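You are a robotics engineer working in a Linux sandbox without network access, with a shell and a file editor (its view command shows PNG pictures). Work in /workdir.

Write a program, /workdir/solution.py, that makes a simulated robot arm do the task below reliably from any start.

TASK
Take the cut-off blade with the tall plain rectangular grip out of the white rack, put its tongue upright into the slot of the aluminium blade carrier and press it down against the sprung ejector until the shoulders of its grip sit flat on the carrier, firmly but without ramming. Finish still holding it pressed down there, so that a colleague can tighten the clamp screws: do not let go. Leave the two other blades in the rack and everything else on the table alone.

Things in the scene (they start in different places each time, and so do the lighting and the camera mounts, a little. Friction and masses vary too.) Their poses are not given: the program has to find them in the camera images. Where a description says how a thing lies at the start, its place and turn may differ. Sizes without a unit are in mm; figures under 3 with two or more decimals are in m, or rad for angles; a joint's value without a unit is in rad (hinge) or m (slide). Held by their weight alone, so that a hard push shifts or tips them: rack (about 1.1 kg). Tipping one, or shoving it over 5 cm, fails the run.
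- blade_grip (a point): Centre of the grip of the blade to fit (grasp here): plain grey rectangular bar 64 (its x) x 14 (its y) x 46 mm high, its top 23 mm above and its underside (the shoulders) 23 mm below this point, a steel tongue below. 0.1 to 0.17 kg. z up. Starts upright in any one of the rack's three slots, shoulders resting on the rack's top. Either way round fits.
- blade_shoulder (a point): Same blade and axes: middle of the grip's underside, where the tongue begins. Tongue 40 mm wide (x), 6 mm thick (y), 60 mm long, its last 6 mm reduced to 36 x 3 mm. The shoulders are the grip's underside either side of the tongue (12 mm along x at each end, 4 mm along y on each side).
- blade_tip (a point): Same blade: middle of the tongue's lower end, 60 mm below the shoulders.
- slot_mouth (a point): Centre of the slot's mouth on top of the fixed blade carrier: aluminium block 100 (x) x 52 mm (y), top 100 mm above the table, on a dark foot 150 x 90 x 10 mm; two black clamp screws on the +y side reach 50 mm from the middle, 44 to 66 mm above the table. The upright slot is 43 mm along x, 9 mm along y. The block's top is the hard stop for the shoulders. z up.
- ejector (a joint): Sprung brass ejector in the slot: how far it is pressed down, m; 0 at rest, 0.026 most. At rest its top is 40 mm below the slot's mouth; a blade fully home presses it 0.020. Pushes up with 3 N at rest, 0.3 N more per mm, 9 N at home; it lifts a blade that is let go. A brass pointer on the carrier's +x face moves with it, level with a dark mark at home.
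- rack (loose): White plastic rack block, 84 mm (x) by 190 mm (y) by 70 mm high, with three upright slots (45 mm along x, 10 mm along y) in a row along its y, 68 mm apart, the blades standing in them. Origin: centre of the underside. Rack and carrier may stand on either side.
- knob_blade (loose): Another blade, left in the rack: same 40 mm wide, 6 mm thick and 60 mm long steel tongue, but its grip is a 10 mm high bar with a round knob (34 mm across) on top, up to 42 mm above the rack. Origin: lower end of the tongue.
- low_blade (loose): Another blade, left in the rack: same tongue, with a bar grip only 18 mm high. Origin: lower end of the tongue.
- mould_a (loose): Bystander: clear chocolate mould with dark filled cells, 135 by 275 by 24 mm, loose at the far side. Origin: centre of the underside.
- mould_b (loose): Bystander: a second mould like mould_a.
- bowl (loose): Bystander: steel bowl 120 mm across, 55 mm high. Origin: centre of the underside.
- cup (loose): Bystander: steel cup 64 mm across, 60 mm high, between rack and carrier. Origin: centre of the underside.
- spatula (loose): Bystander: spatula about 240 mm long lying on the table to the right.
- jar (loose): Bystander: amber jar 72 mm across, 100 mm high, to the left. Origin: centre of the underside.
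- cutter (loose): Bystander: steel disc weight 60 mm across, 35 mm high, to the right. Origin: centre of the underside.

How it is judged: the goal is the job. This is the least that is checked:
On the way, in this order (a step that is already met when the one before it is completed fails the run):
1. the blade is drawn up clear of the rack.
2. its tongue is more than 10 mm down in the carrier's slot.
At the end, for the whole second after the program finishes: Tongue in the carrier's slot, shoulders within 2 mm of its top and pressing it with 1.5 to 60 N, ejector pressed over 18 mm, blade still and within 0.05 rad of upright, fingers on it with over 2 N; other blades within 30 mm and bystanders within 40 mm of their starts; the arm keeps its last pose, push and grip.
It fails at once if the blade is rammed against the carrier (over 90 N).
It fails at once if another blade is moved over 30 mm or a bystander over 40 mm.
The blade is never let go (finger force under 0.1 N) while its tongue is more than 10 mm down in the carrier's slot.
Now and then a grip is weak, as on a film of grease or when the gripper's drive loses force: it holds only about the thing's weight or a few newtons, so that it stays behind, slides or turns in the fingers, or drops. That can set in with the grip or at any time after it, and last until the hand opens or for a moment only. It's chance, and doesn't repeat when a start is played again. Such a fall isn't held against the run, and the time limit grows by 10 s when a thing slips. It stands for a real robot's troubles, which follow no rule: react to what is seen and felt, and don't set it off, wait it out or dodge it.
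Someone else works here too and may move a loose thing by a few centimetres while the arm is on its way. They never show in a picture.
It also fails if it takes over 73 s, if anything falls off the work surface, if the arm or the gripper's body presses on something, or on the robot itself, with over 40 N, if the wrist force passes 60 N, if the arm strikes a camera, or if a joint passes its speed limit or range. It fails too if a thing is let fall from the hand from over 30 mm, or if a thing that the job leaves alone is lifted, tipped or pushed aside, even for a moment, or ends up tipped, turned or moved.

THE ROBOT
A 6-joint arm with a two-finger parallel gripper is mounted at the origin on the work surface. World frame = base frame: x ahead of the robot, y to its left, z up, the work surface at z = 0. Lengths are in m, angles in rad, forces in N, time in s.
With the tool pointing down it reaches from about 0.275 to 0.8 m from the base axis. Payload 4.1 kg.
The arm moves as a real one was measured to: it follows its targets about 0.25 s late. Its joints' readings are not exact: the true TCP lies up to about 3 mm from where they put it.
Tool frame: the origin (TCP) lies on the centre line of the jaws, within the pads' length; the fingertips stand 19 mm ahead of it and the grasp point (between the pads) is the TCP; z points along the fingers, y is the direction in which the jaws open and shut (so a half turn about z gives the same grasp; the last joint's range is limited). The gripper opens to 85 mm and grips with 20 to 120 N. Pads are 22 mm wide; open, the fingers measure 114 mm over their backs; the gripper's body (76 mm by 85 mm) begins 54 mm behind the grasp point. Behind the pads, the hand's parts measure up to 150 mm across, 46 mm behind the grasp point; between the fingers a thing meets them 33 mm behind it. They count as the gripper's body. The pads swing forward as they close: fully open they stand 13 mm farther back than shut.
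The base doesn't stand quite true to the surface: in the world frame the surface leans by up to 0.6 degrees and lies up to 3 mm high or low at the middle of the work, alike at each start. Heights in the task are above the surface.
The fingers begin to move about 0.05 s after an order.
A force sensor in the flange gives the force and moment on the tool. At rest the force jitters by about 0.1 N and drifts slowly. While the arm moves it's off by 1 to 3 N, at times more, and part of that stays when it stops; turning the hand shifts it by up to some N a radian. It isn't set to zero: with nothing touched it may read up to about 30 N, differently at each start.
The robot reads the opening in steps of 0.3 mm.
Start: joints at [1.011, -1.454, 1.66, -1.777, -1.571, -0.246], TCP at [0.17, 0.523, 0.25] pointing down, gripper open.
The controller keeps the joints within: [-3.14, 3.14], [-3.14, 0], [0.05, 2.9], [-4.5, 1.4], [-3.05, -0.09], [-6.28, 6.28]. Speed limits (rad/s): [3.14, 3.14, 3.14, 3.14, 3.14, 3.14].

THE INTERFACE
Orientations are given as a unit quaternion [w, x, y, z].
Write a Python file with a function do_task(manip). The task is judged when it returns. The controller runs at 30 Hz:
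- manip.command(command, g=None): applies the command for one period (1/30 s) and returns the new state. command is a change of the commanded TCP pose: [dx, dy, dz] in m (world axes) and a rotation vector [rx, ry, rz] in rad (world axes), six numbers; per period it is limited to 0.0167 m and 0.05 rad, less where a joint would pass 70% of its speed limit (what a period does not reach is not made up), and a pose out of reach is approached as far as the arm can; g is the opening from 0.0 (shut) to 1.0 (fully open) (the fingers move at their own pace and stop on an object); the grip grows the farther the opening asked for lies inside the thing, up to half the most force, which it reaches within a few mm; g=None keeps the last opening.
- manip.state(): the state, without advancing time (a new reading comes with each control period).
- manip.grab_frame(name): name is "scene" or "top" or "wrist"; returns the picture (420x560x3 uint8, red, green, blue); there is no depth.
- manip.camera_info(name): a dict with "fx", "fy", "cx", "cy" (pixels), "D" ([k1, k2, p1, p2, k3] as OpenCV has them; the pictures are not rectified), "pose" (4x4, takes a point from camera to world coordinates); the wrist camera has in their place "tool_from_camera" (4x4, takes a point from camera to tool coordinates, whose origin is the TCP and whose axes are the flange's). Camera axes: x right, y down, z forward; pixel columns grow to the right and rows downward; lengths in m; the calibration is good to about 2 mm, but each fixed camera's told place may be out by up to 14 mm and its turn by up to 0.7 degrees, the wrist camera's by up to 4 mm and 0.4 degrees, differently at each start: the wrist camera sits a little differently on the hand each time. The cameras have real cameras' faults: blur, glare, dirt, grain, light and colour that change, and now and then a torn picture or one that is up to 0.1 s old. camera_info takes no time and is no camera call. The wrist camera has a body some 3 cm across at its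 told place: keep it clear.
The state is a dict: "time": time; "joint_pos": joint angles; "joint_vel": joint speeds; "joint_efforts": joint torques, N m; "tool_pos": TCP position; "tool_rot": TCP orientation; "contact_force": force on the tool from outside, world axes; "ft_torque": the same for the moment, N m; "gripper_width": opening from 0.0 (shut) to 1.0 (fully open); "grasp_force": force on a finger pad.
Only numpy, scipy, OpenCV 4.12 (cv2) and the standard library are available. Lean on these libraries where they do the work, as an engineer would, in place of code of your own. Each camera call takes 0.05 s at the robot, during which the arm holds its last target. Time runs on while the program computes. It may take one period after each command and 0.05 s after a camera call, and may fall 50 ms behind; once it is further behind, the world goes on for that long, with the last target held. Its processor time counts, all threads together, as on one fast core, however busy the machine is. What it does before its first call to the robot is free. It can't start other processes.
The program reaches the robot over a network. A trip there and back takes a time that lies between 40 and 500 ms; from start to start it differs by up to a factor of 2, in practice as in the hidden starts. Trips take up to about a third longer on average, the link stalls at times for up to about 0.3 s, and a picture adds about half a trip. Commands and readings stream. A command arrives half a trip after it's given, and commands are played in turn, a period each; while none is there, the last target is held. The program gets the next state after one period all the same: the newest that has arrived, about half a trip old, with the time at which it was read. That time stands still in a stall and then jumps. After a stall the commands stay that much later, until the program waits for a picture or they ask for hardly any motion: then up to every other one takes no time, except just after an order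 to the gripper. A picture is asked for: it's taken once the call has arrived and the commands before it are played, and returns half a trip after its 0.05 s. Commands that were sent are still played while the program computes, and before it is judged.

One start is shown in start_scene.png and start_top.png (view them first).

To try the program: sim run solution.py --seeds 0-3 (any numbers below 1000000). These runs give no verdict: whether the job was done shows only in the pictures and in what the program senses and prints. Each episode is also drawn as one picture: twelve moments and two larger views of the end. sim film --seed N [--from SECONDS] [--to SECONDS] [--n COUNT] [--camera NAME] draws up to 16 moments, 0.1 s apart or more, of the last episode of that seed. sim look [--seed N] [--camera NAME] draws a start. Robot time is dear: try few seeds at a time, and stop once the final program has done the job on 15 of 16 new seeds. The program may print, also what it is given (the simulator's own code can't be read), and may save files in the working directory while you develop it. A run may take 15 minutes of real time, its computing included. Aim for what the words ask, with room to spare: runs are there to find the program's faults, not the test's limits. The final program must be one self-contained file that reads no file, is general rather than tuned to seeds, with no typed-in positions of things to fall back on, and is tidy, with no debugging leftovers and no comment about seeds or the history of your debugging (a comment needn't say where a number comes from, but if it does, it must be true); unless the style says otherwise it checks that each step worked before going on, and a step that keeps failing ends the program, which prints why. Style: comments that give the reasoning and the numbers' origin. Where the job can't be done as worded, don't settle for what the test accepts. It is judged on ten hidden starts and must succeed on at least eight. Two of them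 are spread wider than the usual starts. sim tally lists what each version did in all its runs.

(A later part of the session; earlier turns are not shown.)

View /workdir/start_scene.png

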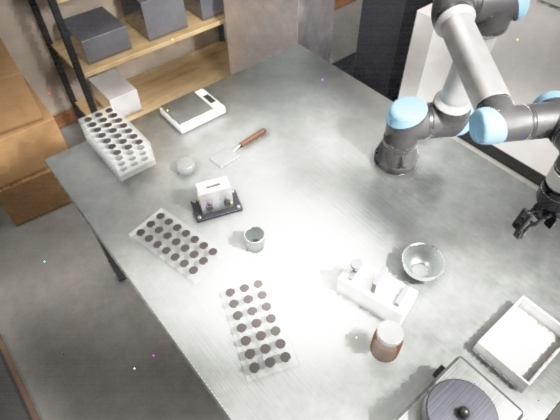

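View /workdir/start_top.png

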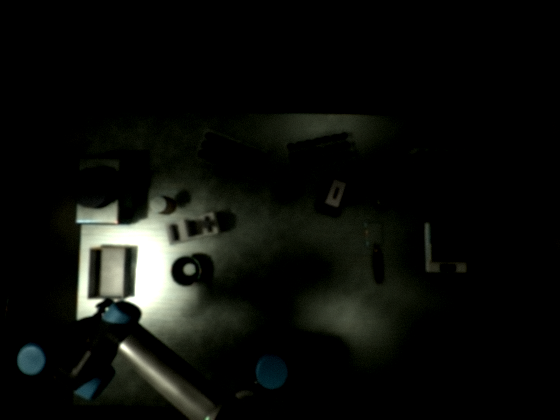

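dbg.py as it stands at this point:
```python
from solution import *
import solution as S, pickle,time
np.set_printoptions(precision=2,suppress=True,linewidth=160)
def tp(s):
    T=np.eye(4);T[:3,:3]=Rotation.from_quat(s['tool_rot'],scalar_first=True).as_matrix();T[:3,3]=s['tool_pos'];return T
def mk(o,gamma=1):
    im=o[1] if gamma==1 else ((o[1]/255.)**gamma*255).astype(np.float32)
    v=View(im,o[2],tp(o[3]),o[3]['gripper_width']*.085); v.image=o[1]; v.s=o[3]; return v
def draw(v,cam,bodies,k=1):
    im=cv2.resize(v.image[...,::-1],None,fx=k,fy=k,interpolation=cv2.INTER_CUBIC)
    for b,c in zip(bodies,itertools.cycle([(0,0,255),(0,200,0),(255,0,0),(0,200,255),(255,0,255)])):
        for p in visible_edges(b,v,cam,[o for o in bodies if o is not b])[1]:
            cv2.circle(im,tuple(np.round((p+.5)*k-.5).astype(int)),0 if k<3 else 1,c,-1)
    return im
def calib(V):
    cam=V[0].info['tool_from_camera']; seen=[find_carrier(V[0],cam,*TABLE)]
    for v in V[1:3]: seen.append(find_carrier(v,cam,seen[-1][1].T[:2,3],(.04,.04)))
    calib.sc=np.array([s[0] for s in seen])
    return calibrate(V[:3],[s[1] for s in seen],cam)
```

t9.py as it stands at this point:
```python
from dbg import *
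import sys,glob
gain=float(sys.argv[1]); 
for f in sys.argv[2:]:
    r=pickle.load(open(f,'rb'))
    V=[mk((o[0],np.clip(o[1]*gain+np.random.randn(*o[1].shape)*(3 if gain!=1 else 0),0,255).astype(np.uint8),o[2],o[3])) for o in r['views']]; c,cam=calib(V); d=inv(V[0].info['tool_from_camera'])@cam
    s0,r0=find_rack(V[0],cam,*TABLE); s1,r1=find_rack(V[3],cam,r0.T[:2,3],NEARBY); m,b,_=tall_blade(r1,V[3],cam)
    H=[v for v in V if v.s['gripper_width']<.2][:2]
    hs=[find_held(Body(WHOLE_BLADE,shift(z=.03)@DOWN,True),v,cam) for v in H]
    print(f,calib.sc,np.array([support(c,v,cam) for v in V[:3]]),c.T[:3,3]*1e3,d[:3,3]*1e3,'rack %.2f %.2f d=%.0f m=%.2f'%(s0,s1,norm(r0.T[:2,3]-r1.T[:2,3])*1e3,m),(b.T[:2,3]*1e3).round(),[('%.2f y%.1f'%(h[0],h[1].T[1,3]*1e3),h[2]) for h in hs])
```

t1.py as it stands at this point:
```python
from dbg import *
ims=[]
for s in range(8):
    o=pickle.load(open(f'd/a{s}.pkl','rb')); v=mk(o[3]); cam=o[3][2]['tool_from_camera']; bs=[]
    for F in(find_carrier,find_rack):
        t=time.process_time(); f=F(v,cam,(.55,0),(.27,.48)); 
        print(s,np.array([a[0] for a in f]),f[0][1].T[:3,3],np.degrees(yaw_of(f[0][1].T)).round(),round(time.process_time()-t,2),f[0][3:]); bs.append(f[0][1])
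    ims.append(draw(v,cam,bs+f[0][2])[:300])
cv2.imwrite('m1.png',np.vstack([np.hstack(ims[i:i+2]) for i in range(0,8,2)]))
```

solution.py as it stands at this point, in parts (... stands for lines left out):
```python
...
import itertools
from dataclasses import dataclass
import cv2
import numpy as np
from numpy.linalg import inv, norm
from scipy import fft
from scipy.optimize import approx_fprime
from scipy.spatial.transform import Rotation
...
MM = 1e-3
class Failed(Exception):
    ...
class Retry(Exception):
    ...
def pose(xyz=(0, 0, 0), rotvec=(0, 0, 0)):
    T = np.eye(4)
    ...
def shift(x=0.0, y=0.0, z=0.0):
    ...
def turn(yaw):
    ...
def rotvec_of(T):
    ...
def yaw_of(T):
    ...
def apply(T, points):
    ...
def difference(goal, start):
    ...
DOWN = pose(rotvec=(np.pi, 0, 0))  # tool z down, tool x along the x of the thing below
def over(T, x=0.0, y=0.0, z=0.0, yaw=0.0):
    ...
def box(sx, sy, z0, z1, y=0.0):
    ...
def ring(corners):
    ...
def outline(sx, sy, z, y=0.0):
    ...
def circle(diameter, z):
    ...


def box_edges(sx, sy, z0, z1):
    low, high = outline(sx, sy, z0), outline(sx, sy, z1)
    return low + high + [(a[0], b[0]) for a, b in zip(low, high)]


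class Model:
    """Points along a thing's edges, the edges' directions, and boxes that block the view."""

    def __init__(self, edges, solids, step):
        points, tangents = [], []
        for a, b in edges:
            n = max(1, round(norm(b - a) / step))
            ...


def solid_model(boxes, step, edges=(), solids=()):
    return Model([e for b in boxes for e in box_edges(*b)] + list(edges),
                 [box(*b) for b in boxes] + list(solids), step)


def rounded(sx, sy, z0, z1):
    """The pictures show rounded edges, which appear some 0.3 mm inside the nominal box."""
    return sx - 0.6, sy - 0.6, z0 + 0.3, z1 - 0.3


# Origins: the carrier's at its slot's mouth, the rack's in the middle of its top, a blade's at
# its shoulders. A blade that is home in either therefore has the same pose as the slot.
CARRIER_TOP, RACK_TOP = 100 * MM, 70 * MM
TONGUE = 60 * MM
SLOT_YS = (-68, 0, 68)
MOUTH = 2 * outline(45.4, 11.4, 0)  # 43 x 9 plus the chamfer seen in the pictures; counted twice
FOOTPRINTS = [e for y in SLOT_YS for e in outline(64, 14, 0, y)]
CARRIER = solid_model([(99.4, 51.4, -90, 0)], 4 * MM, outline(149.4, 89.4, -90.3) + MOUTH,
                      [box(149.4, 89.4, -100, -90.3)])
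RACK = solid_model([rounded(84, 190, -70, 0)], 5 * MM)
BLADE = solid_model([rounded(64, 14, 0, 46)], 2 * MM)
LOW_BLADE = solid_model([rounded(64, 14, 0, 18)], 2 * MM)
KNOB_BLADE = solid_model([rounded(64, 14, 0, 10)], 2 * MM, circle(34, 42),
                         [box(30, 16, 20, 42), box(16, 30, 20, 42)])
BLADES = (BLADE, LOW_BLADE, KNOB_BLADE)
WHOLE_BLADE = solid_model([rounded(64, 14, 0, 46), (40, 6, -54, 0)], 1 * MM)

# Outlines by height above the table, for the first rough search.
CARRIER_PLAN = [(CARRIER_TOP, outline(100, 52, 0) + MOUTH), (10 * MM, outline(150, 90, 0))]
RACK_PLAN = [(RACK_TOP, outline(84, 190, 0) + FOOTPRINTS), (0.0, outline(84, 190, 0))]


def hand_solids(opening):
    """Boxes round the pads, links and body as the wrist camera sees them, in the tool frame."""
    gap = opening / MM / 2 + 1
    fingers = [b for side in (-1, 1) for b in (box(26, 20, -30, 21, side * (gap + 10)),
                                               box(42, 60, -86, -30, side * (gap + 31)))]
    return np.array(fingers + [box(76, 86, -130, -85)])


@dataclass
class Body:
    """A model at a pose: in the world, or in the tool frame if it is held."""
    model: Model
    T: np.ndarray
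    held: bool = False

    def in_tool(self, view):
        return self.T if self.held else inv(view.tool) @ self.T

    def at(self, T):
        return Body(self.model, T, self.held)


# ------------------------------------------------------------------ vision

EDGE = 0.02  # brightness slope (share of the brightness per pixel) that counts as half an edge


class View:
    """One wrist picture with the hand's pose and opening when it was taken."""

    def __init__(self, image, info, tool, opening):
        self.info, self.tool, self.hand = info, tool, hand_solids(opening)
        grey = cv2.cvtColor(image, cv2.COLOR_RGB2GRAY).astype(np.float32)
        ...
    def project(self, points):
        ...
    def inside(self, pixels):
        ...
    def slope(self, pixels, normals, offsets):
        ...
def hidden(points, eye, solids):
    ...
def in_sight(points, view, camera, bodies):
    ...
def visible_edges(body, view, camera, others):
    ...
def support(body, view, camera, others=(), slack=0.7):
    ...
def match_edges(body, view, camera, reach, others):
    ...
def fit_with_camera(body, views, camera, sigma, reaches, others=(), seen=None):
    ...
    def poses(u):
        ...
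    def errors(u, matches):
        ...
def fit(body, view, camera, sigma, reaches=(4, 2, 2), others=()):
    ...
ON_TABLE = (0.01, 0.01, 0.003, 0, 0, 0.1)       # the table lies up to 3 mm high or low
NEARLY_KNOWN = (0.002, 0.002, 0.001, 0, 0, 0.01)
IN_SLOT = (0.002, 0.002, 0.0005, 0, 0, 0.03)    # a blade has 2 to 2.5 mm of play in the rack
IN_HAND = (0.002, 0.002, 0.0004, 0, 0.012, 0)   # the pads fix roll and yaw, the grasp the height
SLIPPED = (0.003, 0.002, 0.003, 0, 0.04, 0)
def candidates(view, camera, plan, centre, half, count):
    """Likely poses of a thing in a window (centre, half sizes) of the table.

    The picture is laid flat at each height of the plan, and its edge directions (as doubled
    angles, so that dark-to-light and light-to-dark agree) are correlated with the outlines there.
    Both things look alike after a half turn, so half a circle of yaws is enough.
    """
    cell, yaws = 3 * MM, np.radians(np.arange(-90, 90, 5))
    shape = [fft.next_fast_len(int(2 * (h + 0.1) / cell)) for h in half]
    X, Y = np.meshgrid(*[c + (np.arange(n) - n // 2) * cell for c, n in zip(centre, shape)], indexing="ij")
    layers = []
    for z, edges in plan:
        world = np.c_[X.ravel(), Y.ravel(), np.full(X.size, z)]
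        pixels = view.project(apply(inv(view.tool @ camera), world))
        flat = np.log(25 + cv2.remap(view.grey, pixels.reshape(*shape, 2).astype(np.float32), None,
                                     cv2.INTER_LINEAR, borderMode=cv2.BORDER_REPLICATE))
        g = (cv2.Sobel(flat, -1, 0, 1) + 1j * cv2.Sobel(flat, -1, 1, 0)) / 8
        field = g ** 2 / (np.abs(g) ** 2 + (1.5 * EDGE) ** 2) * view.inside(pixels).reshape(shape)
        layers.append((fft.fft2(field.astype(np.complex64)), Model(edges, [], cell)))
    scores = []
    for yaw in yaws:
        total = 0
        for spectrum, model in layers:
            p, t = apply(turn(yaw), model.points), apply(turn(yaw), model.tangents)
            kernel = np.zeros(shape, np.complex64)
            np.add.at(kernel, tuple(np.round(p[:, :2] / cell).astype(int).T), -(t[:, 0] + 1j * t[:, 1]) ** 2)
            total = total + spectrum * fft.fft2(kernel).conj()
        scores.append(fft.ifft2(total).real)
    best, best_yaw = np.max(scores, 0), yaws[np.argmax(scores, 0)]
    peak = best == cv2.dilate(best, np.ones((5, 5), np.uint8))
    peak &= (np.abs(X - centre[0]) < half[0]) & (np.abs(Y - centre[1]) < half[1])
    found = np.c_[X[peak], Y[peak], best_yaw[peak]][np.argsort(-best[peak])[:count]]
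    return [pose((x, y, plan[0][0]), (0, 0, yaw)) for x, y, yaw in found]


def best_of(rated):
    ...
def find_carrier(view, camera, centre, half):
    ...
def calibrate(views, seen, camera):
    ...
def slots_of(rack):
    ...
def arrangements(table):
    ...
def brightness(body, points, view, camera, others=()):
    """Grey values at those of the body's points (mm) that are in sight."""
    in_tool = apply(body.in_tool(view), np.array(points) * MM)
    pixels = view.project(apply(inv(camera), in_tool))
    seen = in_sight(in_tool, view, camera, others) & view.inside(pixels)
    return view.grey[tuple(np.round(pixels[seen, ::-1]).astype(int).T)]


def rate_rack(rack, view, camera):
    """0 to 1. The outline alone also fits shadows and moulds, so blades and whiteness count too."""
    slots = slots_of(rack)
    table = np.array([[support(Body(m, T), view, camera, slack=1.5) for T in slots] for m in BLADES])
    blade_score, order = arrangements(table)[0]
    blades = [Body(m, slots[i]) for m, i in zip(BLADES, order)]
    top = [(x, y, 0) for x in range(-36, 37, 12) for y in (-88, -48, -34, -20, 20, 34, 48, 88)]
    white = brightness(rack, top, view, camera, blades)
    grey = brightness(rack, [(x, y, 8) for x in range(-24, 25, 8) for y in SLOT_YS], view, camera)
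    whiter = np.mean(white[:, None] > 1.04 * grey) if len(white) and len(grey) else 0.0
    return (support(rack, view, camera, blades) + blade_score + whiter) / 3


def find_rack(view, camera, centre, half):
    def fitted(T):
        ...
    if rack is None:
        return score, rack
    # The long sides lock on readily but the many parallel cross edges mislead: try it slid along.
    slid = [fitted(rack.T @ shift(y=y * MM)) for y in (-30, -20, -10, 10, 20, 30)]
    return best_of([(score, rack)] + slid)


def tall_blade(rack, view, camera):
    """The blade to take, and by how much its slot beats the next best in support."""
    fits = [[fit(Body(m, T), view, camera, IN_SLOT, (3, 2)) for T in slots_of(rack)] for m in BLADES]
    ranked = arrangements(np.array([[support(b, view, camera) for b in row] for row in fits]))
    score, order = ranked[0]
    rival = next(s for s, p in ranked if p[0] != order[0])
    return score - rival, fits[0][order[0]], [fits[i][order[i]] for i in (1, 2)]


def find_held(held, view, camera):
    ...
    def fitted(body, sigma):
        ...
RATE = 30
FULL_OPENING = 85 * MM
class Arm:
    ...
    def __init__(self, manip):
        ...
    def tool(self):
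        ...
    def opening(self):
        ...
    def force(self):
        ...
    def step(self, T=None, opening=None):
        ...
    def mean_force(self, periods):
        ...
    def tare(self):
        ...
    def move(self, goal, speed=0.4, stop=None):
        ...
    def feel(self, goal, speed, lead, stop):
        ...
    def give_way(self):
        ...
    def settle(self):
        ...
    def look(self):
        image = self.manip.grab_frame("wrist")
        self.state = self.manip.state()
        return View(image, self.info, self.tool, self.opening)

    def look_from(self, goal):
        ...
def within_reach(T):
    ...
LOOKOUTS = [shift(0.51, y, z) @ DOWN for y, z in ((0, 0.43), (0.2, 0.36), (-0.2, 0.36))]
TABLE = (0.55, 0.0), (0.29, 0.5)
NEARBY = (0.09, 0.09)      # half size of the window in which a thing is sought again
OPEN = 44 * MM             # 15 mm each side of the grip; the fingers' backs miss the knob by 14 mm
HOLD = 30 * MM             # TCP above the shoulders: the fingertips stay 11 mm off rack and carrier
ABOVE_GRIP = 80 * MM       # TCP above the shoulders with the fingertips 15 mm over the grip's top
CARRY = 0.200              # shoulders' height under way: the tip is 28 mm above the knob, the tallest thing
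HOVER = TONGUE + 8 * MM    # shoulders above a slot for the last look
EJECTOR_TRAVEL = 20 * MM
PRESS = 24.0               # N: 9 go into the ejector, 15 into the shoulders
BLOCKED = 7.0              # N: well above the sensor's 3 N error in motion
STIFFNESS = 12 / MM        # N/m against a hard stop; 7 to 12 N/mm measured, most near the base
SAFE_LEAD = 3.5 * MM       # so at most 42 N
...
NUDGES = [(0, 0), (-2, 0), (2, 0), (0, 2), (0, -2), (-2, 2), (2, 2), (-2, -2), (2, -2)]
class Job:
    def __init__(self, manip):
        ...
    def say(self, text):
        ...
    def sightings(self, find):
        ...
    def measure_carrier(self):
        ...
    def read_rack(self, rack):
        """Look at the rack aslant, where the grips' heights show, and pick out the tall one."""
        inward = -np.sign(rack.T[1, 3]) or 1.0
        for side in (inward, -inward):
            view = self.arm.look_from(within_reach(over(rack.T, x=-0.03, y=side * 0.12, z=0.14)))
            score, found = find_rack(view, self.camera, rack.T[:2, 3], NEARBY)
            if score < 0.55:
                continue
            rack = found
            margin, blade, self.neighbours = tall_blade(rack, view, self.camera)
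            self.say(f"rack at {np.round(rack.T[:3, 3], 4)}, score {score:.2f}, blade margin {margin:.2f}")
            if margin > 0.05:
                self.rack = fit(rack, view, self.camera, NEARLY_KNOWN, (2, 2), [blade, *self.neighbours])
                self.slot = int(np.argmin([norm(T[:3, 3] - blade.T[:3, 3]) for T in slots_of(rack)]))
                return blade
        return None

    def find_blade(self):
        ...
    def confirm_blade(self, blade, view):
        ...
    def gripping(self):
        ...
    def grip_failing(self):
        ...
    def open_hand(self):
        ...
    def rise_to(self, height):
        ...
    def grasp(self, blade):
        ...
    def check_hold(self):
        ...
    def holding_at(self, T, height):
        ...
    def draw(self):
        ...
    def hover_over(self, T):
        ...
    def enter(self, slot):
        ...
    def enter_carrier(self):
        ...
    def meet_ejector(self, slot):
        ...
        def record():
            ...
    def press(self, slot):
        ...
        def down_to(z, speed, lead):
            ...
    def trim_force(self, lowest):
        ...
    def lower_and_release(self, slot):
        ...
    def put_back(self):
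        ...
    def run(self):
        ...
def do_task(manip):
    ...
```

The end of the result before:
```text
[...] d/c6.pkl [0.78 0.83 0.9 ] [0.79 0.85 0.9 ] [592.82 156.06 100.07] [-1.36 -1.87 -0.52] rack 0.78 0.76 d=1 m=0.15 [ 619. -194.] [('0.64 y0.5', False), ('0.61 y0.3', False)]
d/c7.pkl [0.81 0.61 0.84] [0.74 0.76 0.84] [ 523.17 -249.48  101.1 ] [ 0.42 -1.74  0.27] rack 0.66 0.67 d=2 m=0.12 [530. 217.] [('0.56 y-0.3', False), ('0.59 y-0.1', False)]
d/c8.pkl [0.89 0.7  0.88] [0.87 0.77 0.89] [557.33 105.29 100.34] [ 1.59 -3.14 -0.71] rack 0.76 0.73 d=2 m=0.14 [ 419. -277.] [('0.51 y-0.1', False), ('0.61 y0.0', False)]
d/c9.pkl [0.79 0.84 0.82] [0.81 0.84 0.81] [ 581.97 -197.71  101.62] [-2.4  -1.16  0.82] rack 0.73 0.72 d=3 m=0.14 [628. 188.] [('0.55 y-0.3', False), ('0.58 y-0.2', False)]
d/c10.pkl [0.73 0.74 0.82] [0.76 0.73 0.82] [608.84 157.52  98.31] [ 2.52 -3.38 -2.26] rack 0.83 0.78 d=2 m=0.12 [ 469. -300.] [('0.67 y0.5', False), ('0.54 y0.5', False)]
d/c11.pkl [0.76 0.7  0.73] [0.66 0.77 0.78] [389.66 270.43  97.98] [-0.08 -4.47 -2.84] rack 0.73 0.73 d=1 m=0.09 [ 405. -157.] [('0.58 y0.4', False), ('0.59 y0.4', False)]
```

```bash
cd /workdir; cat > t10.py <<'E'
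from dbg import *
import glob
for f in sorted(glob.glob('d/c*.pkl')):
    r=pickle.load(open(f,'rb')); print(f,np.array([(o[1][:260].min(2)>245).mean() for o in r['views'][:10]]),[int(o[1].mean()) for o in r['views'][:10]])
ims=[]
for f in ('c2','c10','c3','c5'):
    V=[mk(o) for o in pickle.load(open(f'd/{f}.pkl','rb'))['views']]; c,cam=calib(V)
    for v in [v for v in V if v.s['gripper_width']<.2][:2]:
        h0=Body(WHOLE_BLADE,shift(z=.03)@DOWN,True); h1=fit(h0,v,cam,IN_HAND); sc,h,sl=find_held(h0,v,cam)
        print(f,round(support(h1,v,cam),2),round(sc,2),sl,h.T[:3,3]*1e3,np.degrees(rotvec_of(h.T@DOWN)[1]).round(1))
        if sl: ims+=[draw(v,cam,[b],4)[680:1480,880:1200] for b in (h1,h)]
V=[mk(o) for o in pickle.load(open(f'd/c7.pkl','rb'))['views']]; c,cam=calib(V)
s0,r0=find_rack(V[0],cam,*TABLE); s1,r1=find_rack(V[3],cam,r0.T[:2,3],NEARBY)
cv2.imwrite('m1.png',np.hstack(ims+[draw(V[3],cam,[r1],3)[100:900,100:900]]))
E
python3 t10.py
```

View /workdir/m1.png

```text
d/c0.pkl [0.1  0.17 0.07 0.08 0.04 0.25 0.19 0.05 0.16 0.17] [134, 169, 134, 134, 145, 194, 190, 154, 160, 155]
d/c1.pkl [0.1  0.02 0.08 0.03 0.05 0.01 0.   0.01 0.02 0.01] [176, 159, 123, 147, 155, 142, 136, 136, 143, 142]
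d/c10.pkl [0.05 0.04 0.03 0.05 0.03 0.04 0.05 0.05] [84, 106, 84, 87, 82, 85, 101, 93]
d/c11.pkl [0.05 0.05 0.07 0.05 0.05 0.05 0.05 0.05 0.05 0.03] [86, 114, 131, 86, 89, 93, 89, 90, 85, 75]
d/c2.pkl [0.05 0.05 0.02 0.05 0.05 0.05 0.05 0.06 0.05 0.05] [103, 86, 122, 102, 113, 104, 105, 112, 104, 101]
d/c3.pkl [0.05 0.06 0.   0.05 0.05 0.08 0.05 0.05 0.04 0.04] [94, 90, 99, 95, 93, 102, 90, 92, 91, 79]
d/c4.pkl [0.06 0.06 0.03 0.02 0.01 0.02 0.02 0.04] [92, 109, 114, 69, 101, 102, 101, 99]
d/c5.pkl [0.05 0.1  0.03 0.05 0.06 0.06 0.04 0.06] [114, 154, 74, 92, 110, 109, 91, 75]
d/c6.pkl [0.01 0.08 0.   0.   0.   0.02 0.   0.03] [88, 114, 119, 96, 103, 147, 96, 116]
d/c7.pkl [0.05 0.05 0.01 0.04 0.03 0.04 0.02 0.05] [102, 148, 85, 106, 110, 117, 100, 95]
d/c8.pkl [0.07 0.05 0.02 0.06 0.07 0.06 0.05 0.04] [94, 87, 124, 94, 110, 110, 95, 92]
d/c9.pkl [0.06 0.04 0.06 0.05 0.05 0.06 0.05 0.08] [91, 164, 102, 90, 88, 96, 89, 133]
c2 0.48 0.48 False [-0.82 -0.07 29.93] 0.0
c2 0.45 0.61 True [-0.73  0.5  24.43] -3.0
c10 0.7 0.7 False [-0.73  0.5  30.2 ] -0.4
c10 0.55 0.63 True [-1.08 -0.11 35.5 ] -0.1
c3 0.52 0.52 False [ 0.66 -0.13 29.86] 0.1
c3 0.59 0.59 False [-0.17 -0.16 29.9 ] -0.6
c5 0.62 0.62 False [ 0.03 -0.05 30.09] 0.3
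c5 0.53 0.53 False [ 0.47  0.1  30.05] 0.3
```

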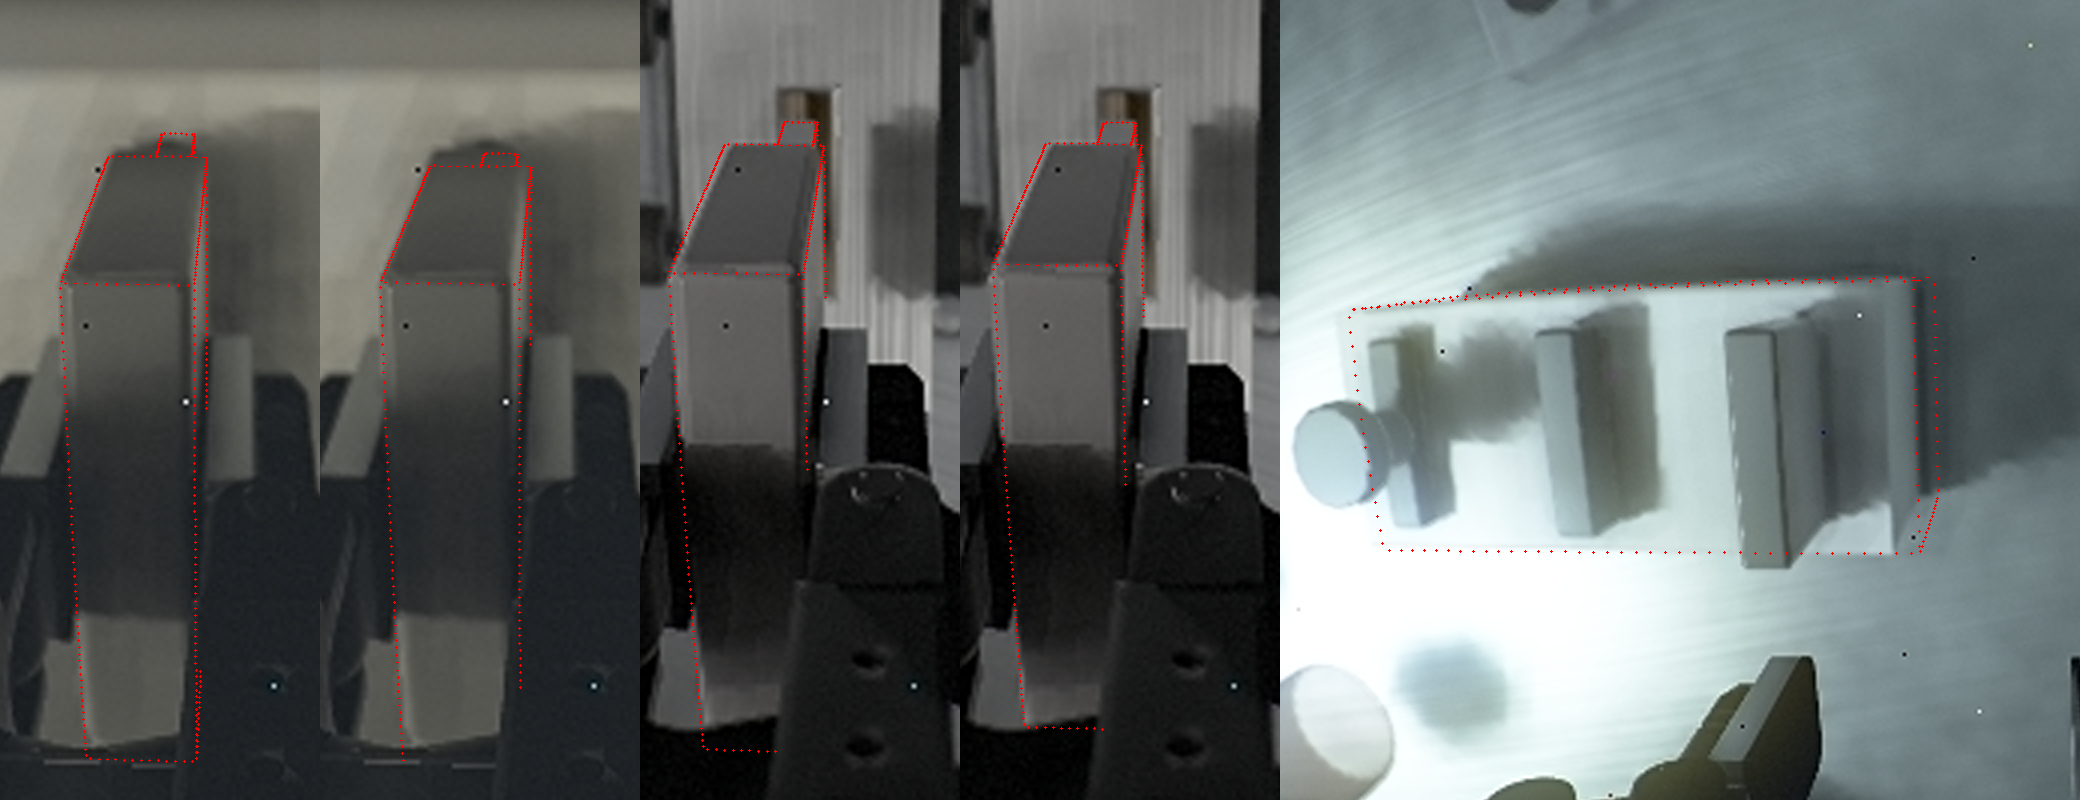

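```bash
cd /workdir; python3 - <<'E'
s=open('solution.py').read()
def rep(a,b):
    global s
    assert s.count(a)==1,a
    s=s.replace(a,b)
def between(a,b,new):
    global s
    i=s.index(a); j=s.index(b,i); s=s[:i]+new+s[j:]
rep("box(76, 86, -130, -85)","box(76, 86, -130, -79)")
between("class Model:","def rounded",'''@dataclass
class Model:
    """Points along a thing's edges, the edges' directions, and boxes that block the view."""
    points: np.ndarray
    tangents: np.ndarray
    solids: np.ndarray


def make_model(step, boxes=(), edges=(), solids=()):
    """Sample, every `step`, the edges of the boxes (in mm) and any further edges."""
    points, tangents = [], []
    for a, b in [e for sizes in boxes for e in box_edges(*sizes)] + list(edges):
        n = max(1, round(norm(b - a) / step))
        points.append(a + np.outer((np.arange(n) + 0.5) / n, b - a))
        tangents.append(np.tile((b - a) / norm(b - a), (n, 1)))
    return Model(np.vstack(points), np.vstack(tangents), np.array([box(*b) for b in boxes] + list(solids)))


''')
between("CARRIER = solid_model","# Outlines by height",'''CARRIER = make_model(4 * MM, [(99.4, 51.4, -90, 0)], outline(149.4, 89.4, -90.3) + MOUTH,
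                     [box(149.4, 89.4, -100, -90.3)])
RACK = make_model(5 * MM, [rounded(84, 190, -70, 0)])
BLADE = make_model(2 * MM, [rounded(64, 14, 0, 46)])
LOW_BLADE = make_model(2 * MM, [rounded(64, 14, 0, 18)])
KNOB_BLADE = make_model(2 * MM, [rounded(64, 14, 0, 10)], circle(34, 42),
                        [box(30, 16, 20, 42), box(16, 30, 20, 42)])
BLADES = (BLADE, LOW_BLADE, KNOB_BLADE)
WHOLE_BLADE = make_model(1 * MM, [rounded(64, 14, 0, 46), (40, 6, -54, 0)])


def filled_rack(order):
    """The rack as one model with each of BLADES in the slot that `order` gives it."""
    parts = [(RACK, 0)] + [(m, np.array([0, SLOT_YS[i] * MM, 0])) for m, i in zip(BLADES, order)]
    return Model(np.vstack([m.points + d for m, d in parts]), np.vstack([m.tangents for m, _ in parts]),
                 np.vstack([m.solids + d for m, d in parts]))


''')
rep("Model(edges, [], cell)","make_model(cell, edges=edges)")
between("def rate_rack","def tall_blade",'''def rate_rack(T, view, camera):
    """A score (0 to 1) for a rack at T, and that rack with its blades in the likeliest order.

    The outline alone also fits shadows and moulds, so the blades count too, and that the top
    is whiter than they are.
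    """
    rack = Body(RACK, T)
    slots = slots_of(rack)
    table = np.array([[support(Body(m, slot), view, camera, slack=1.5) for slot in slots] for m in BLADES])
    blade_score, order = arrangements(table)[0]
    blades = [Body(m, slots[i]) for m, i in zip(BLADES, order)]
    top = [(x, y, 0) for x in range(-36, 37, 12) for y in (-88, -48, -34, -20, 20, 34, 48, 88)]
    white = brightness(rack, top, view, camera, blades)
    grey = brightness(rack, [(x, y, 8) for x in range(-24, 25, 8) for y in SLOT_YS], view, camera)
    whiter = np.mean(white[:, None] > 1.04 * grey) if len(white) and len(grey) else 0.0
    return (support(rack, view, camera, blades) + blade_score + whiter) / 3, Body(filled_rack(order), T)


def find_rack(view, camera, centre, half):
    def fitted(rack):
        return rate_rack(fit(rack, view, camera, ON_TABLE, (4, 2)).T, view, camera)

    score, rack = best_of(fitted(Body(RACK, T)) for T in candidates(view, camera, RACK_PLAN, centre, half, 8))
    if rack is None:
        return score, rack
    # The long sides lock on readily but the many parallel cross edges mislead: try it slid along.
    slid = [rate_rack(rack.T @ shift(y=y * MM), view, camera) for y in range(-32, 33, 4)]
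    score, rack = best_of(fitted(r) for _, r in sorted(slid, key=lambda r: -r[0])[:3])
    return score, Body(RACK, rack.T)


''')
rep('''                self.rack = fit(rack, view, self.camera, NEARLY_KNOWN, (2, 2), [blade, *self.neighbours])
''','''                self.rack = rack
''')
rep('''        image = self.manip.grab_frame("wrist")
''','''        image = self.manip.grab_frame("wrist")
        if np.mean(image.min(2) > 245) > 0.12:  # washed out: the exposure has not caught up yet
            image = self.manip.grab_frame("wrist")
''')
open('solution.py','w').write(s)
E
for g in 1 1.4 0.4; do OMP_NUM_THREADS=1 python3 t9.py $g d/c?.pkl d/c1?.pkl > o$g.txt & done; wait; cat o1.txt <(echo) o1.4.txt <(echo) o0.4.txt | sed 's/\[.*rack/rack/'
cat > t1.py <<'E'
from dbg import *
for s in range(8):
    o=pickle.load(open(f'd/a{s}.pkl','rb')); v=mk(o[3]); cam=o[3][2]['tool_from_camera']
    t=time.process_time();print(s,[(round(sc,2),b.T[:3,3]*1e3) for sc,b in (F(v,cam,*TABLE) for F in (find_carrier,find_rack))],time.process_time()-t)
E
python3 t1.py
```

```text
d/c0.pkl rack 0.88 0.82 d=3 m=0.14 [ 445. -394.] [('0.68 y1.2', False), ('0.72 y1.1', False)]
d/c1.pkl rack 0.82 0.82 d=4 m=0.26 [392. 247.] [('0.64 y-0.3', False), ('0.57 y0.0', False)]
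d/c2.pkl rack 0.77 0.81 d=3 m=0.11 [ 427. -306.] [('0.55 y-0.0', False), ('0.55 y-0.1', False)]
d/c3.pkl rack 0.79 0.74 d=1 m=0.17 [555. 159.] [('0.66 y-0.1', False), ('0.68 y-0.1', False)]
d/c4.pkl rack 0.84 0.72 d=1 m=0.14 [696. -52.] [('0.70 y0.6', False), ('0.70 y0.7', False)]
d/c5.pkl rack 0.86 0.91 d=4 m=0.28 [432. 309.] [('0.63 y-0.0', False), ('0.55 y0.1', False)]
d/c6.pkl rack 0.82 0.79 d=2 m=0.15 [ 619. -194.] [('0.67 y0.5', False), ('0.62 y0.4', False)]
d/c7.pkl rack 0.71 0.69 d=1 m=0.17 [530. 218.] [('0.59 y-0.5', False), ('0.63 y-0.3', False)]
d/c8.pkl rack 0.79 0.72 d=2 m=0.13 [ 420. -278.] [('0.59 y-0.1', False), ('0.72 y0.1', False)]
d/c9.pkl rack 0.74 0.75 d=3 m=0.23 [628. 188.] [('0.61 y-0.4', False), ('0.64 y-0.2', False)]
d/c10.pkl rack 0.87 0.80 d=3 m=0.18 [ 469. -300.] [('0.71 y0.5', False), ('0.57 y0.5', False)]
d/c11.pkl rack 0.77 0.74 d=1 m=0.14 [ 405. -157.] [('0.59 y0.3', False), ('0.60 y0.3', False)]

d/c0.pkl rack 0.82 0.81 d=4 m=0.14 [ 439. -389.] [('0.49 y-0.4', True), ('0.56 y0.4', False)]
d/c1.pkl rack 0.49 0.63 d=3 m=0.18 [393. 243.] [('0.64 y-0.2', False), ('0.56 y0.2', False)]
d/c2.pkl rack 0.75 0.82 d=2 m=0.12 [ 427. -306.] [('0.54 y-0.1', False), ('0.61 y0.4', True)]
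d/c3.pkl rack 0.53 0.69 d=70 m=0.16 [556. 159.] [('0.65 y-0.1', False), ('0.67 y-0.1', False)]
d/c4.pkl rack 0.84 0.73 d=1 m=0.14 [696. -52.] [('0.72 y0.7', False), ('0.73 y0.8', False)]
d/c5.pkl rack 0.81 0.91 d=4 m=0.27 [432. 309.] [('0.59 y-0.0', False), ('0.56 y0.1', False)]
d/c6.pkl rack 0.82 0.81 d=2 m=0.16 [ 619. -194.] [('0.68 y0.6', False), ('0.54 y0.3', False)]
d/c7.pkl rack 0.56 0.60 d=2 m=0.16 [530. 217.] [('0.58 y-0.6', False), ('0.61 y-0.4', False)]
d/c8.pkl rack 0.80 0.72 d=2 m=0.12 [ 420. -278.] [('0.57 y-0.1', False), ('0.75 y0.0', False)]
d/c9.pkl rack 0.68 0.74 d=3 m=0.22 [628. 188.] [('0.62 y-0.3', False), ('0.58 y-0.3', False)]
d/c10.pkl rack 0.88 0.80 d=3 m=0.15 [ 469. -300.] [('0.70 y0.5', False), ('0.59 y0.5', False)]
d/c11.pkl rack 0.77 0.75 d=1 m=0.15 [ 405. -157.] [('0.59 y0.3', False), ('0.60 y0.3', False)]

d/c0.pkl rack 0.85 0.80 d=3 m=0.14 [ 444. -393.] [('0.68 y1.2', False), ('0.69 y1.1', False)]
d/c1.pkl rack 0.81 0.80 d=2 m=0.26 [392. 247.] [('0.62 y-0.3', False), ('0.54 y-0.0', False)]
d/c2.pkl rack 0.75 0.78 d=1 m=0.11 [ 426. -305.] [('0.50 y-0.1', False), ('0.49 y-0.2', False)]
d/c3.pkl rack 0.77 0.73 d=1 m=0.16 [555. 160.] [('0.60 y0.0', False), ('0.62 y-0.1', False)]
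d/c4.pkl rack 0.82 0.70 d=1 m=0.13 [696. -52.] [('0.67 y0.7', False), ('0.72 y0.8', False)]
d/c5.pkl rack 0.84 0.88 d=4 m=0.25 [432. 309.] [('0.58 y-0.0', False), ('0.53 y0.0', False)]
d/c6.pkl rack 0.79 0.77 d=2 m=0.15 [ 619. -194.] [('0.58 y0.4', False), ('0.57 y0.3', False)]
d/c7.pkl rack 0.68 0.68 d=1 m=0.17 [530. 218.] [('0.59 y-0.1', False), ('0.65 y0.1', False)]
d/c8.pkl rack 0.76 0.70 d=4 m=0.13 [ 420. -278.] [('0.61 y-0.2', False), ('0.68 y-0.0', False)]
d/c9.pkl rack 0.71 0.72 d=3 m=0.19 [628. 188.] [('0.55 y-0.4', False), ('0.57 y-0.3', False)]
d/c10.pkl rack 0.85 0.77 d=3 m=0.14 [ 469. -301.] [('0.66 y0.5', False), ('0.57 y0.5', False)]
d/c11.pkl rack 0.74 0.70 d=1 m=0.11 [ 405. -157.] [('0.58 y0.3', False), ('0.53 y0.3', False)]
0 [(0.49, array([506.59, 284.09, 100.56])), (np.float64(0.86), array([ 461.1 , -326.95,   71.79]))] 2.2264406279999998
1 [(0.73, array([ 603.41, -230.96,  103.87])), (np.float64(0.88), array([393.15, 246.93,  75.16]))] 2.065107189
2 [(0.74, array([442.28, 114.14, 100.8 ])), (np.float64(0.84), array([ 419.81, -305.16,   75.35]))] 1.5826308210000004
3 [(0.72, array([ 417.57, -146.24,  102.62])), (np.float64(0.83), array([552.55, 226.62,  69.37]))] 1.552479055
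4 [(0.73, array([492.78, 275.83, 101.34])), (np.float64(0.87), array([ 674.88, -117.54,   66.36]))] 1.5152365039999989
5 [(0.81, array([ 600.25, -162.92,   98.54])), (np.float64(0.84), array([426.66, 239.58,  67.85]))] 1.7672215190000014
6 [(0.81, array([592.73, 153.03, 103.6 ])), (np.float64(0.76), array([ 615.84, -195.71,   72.12]))] 1.768516052999999
7 [(0.79, array([ 520.27, -247.53,  102.63])), (np.float64(0.72), array([542.71, 286.2 ,  64.43]))] 1.7038350200000014
```

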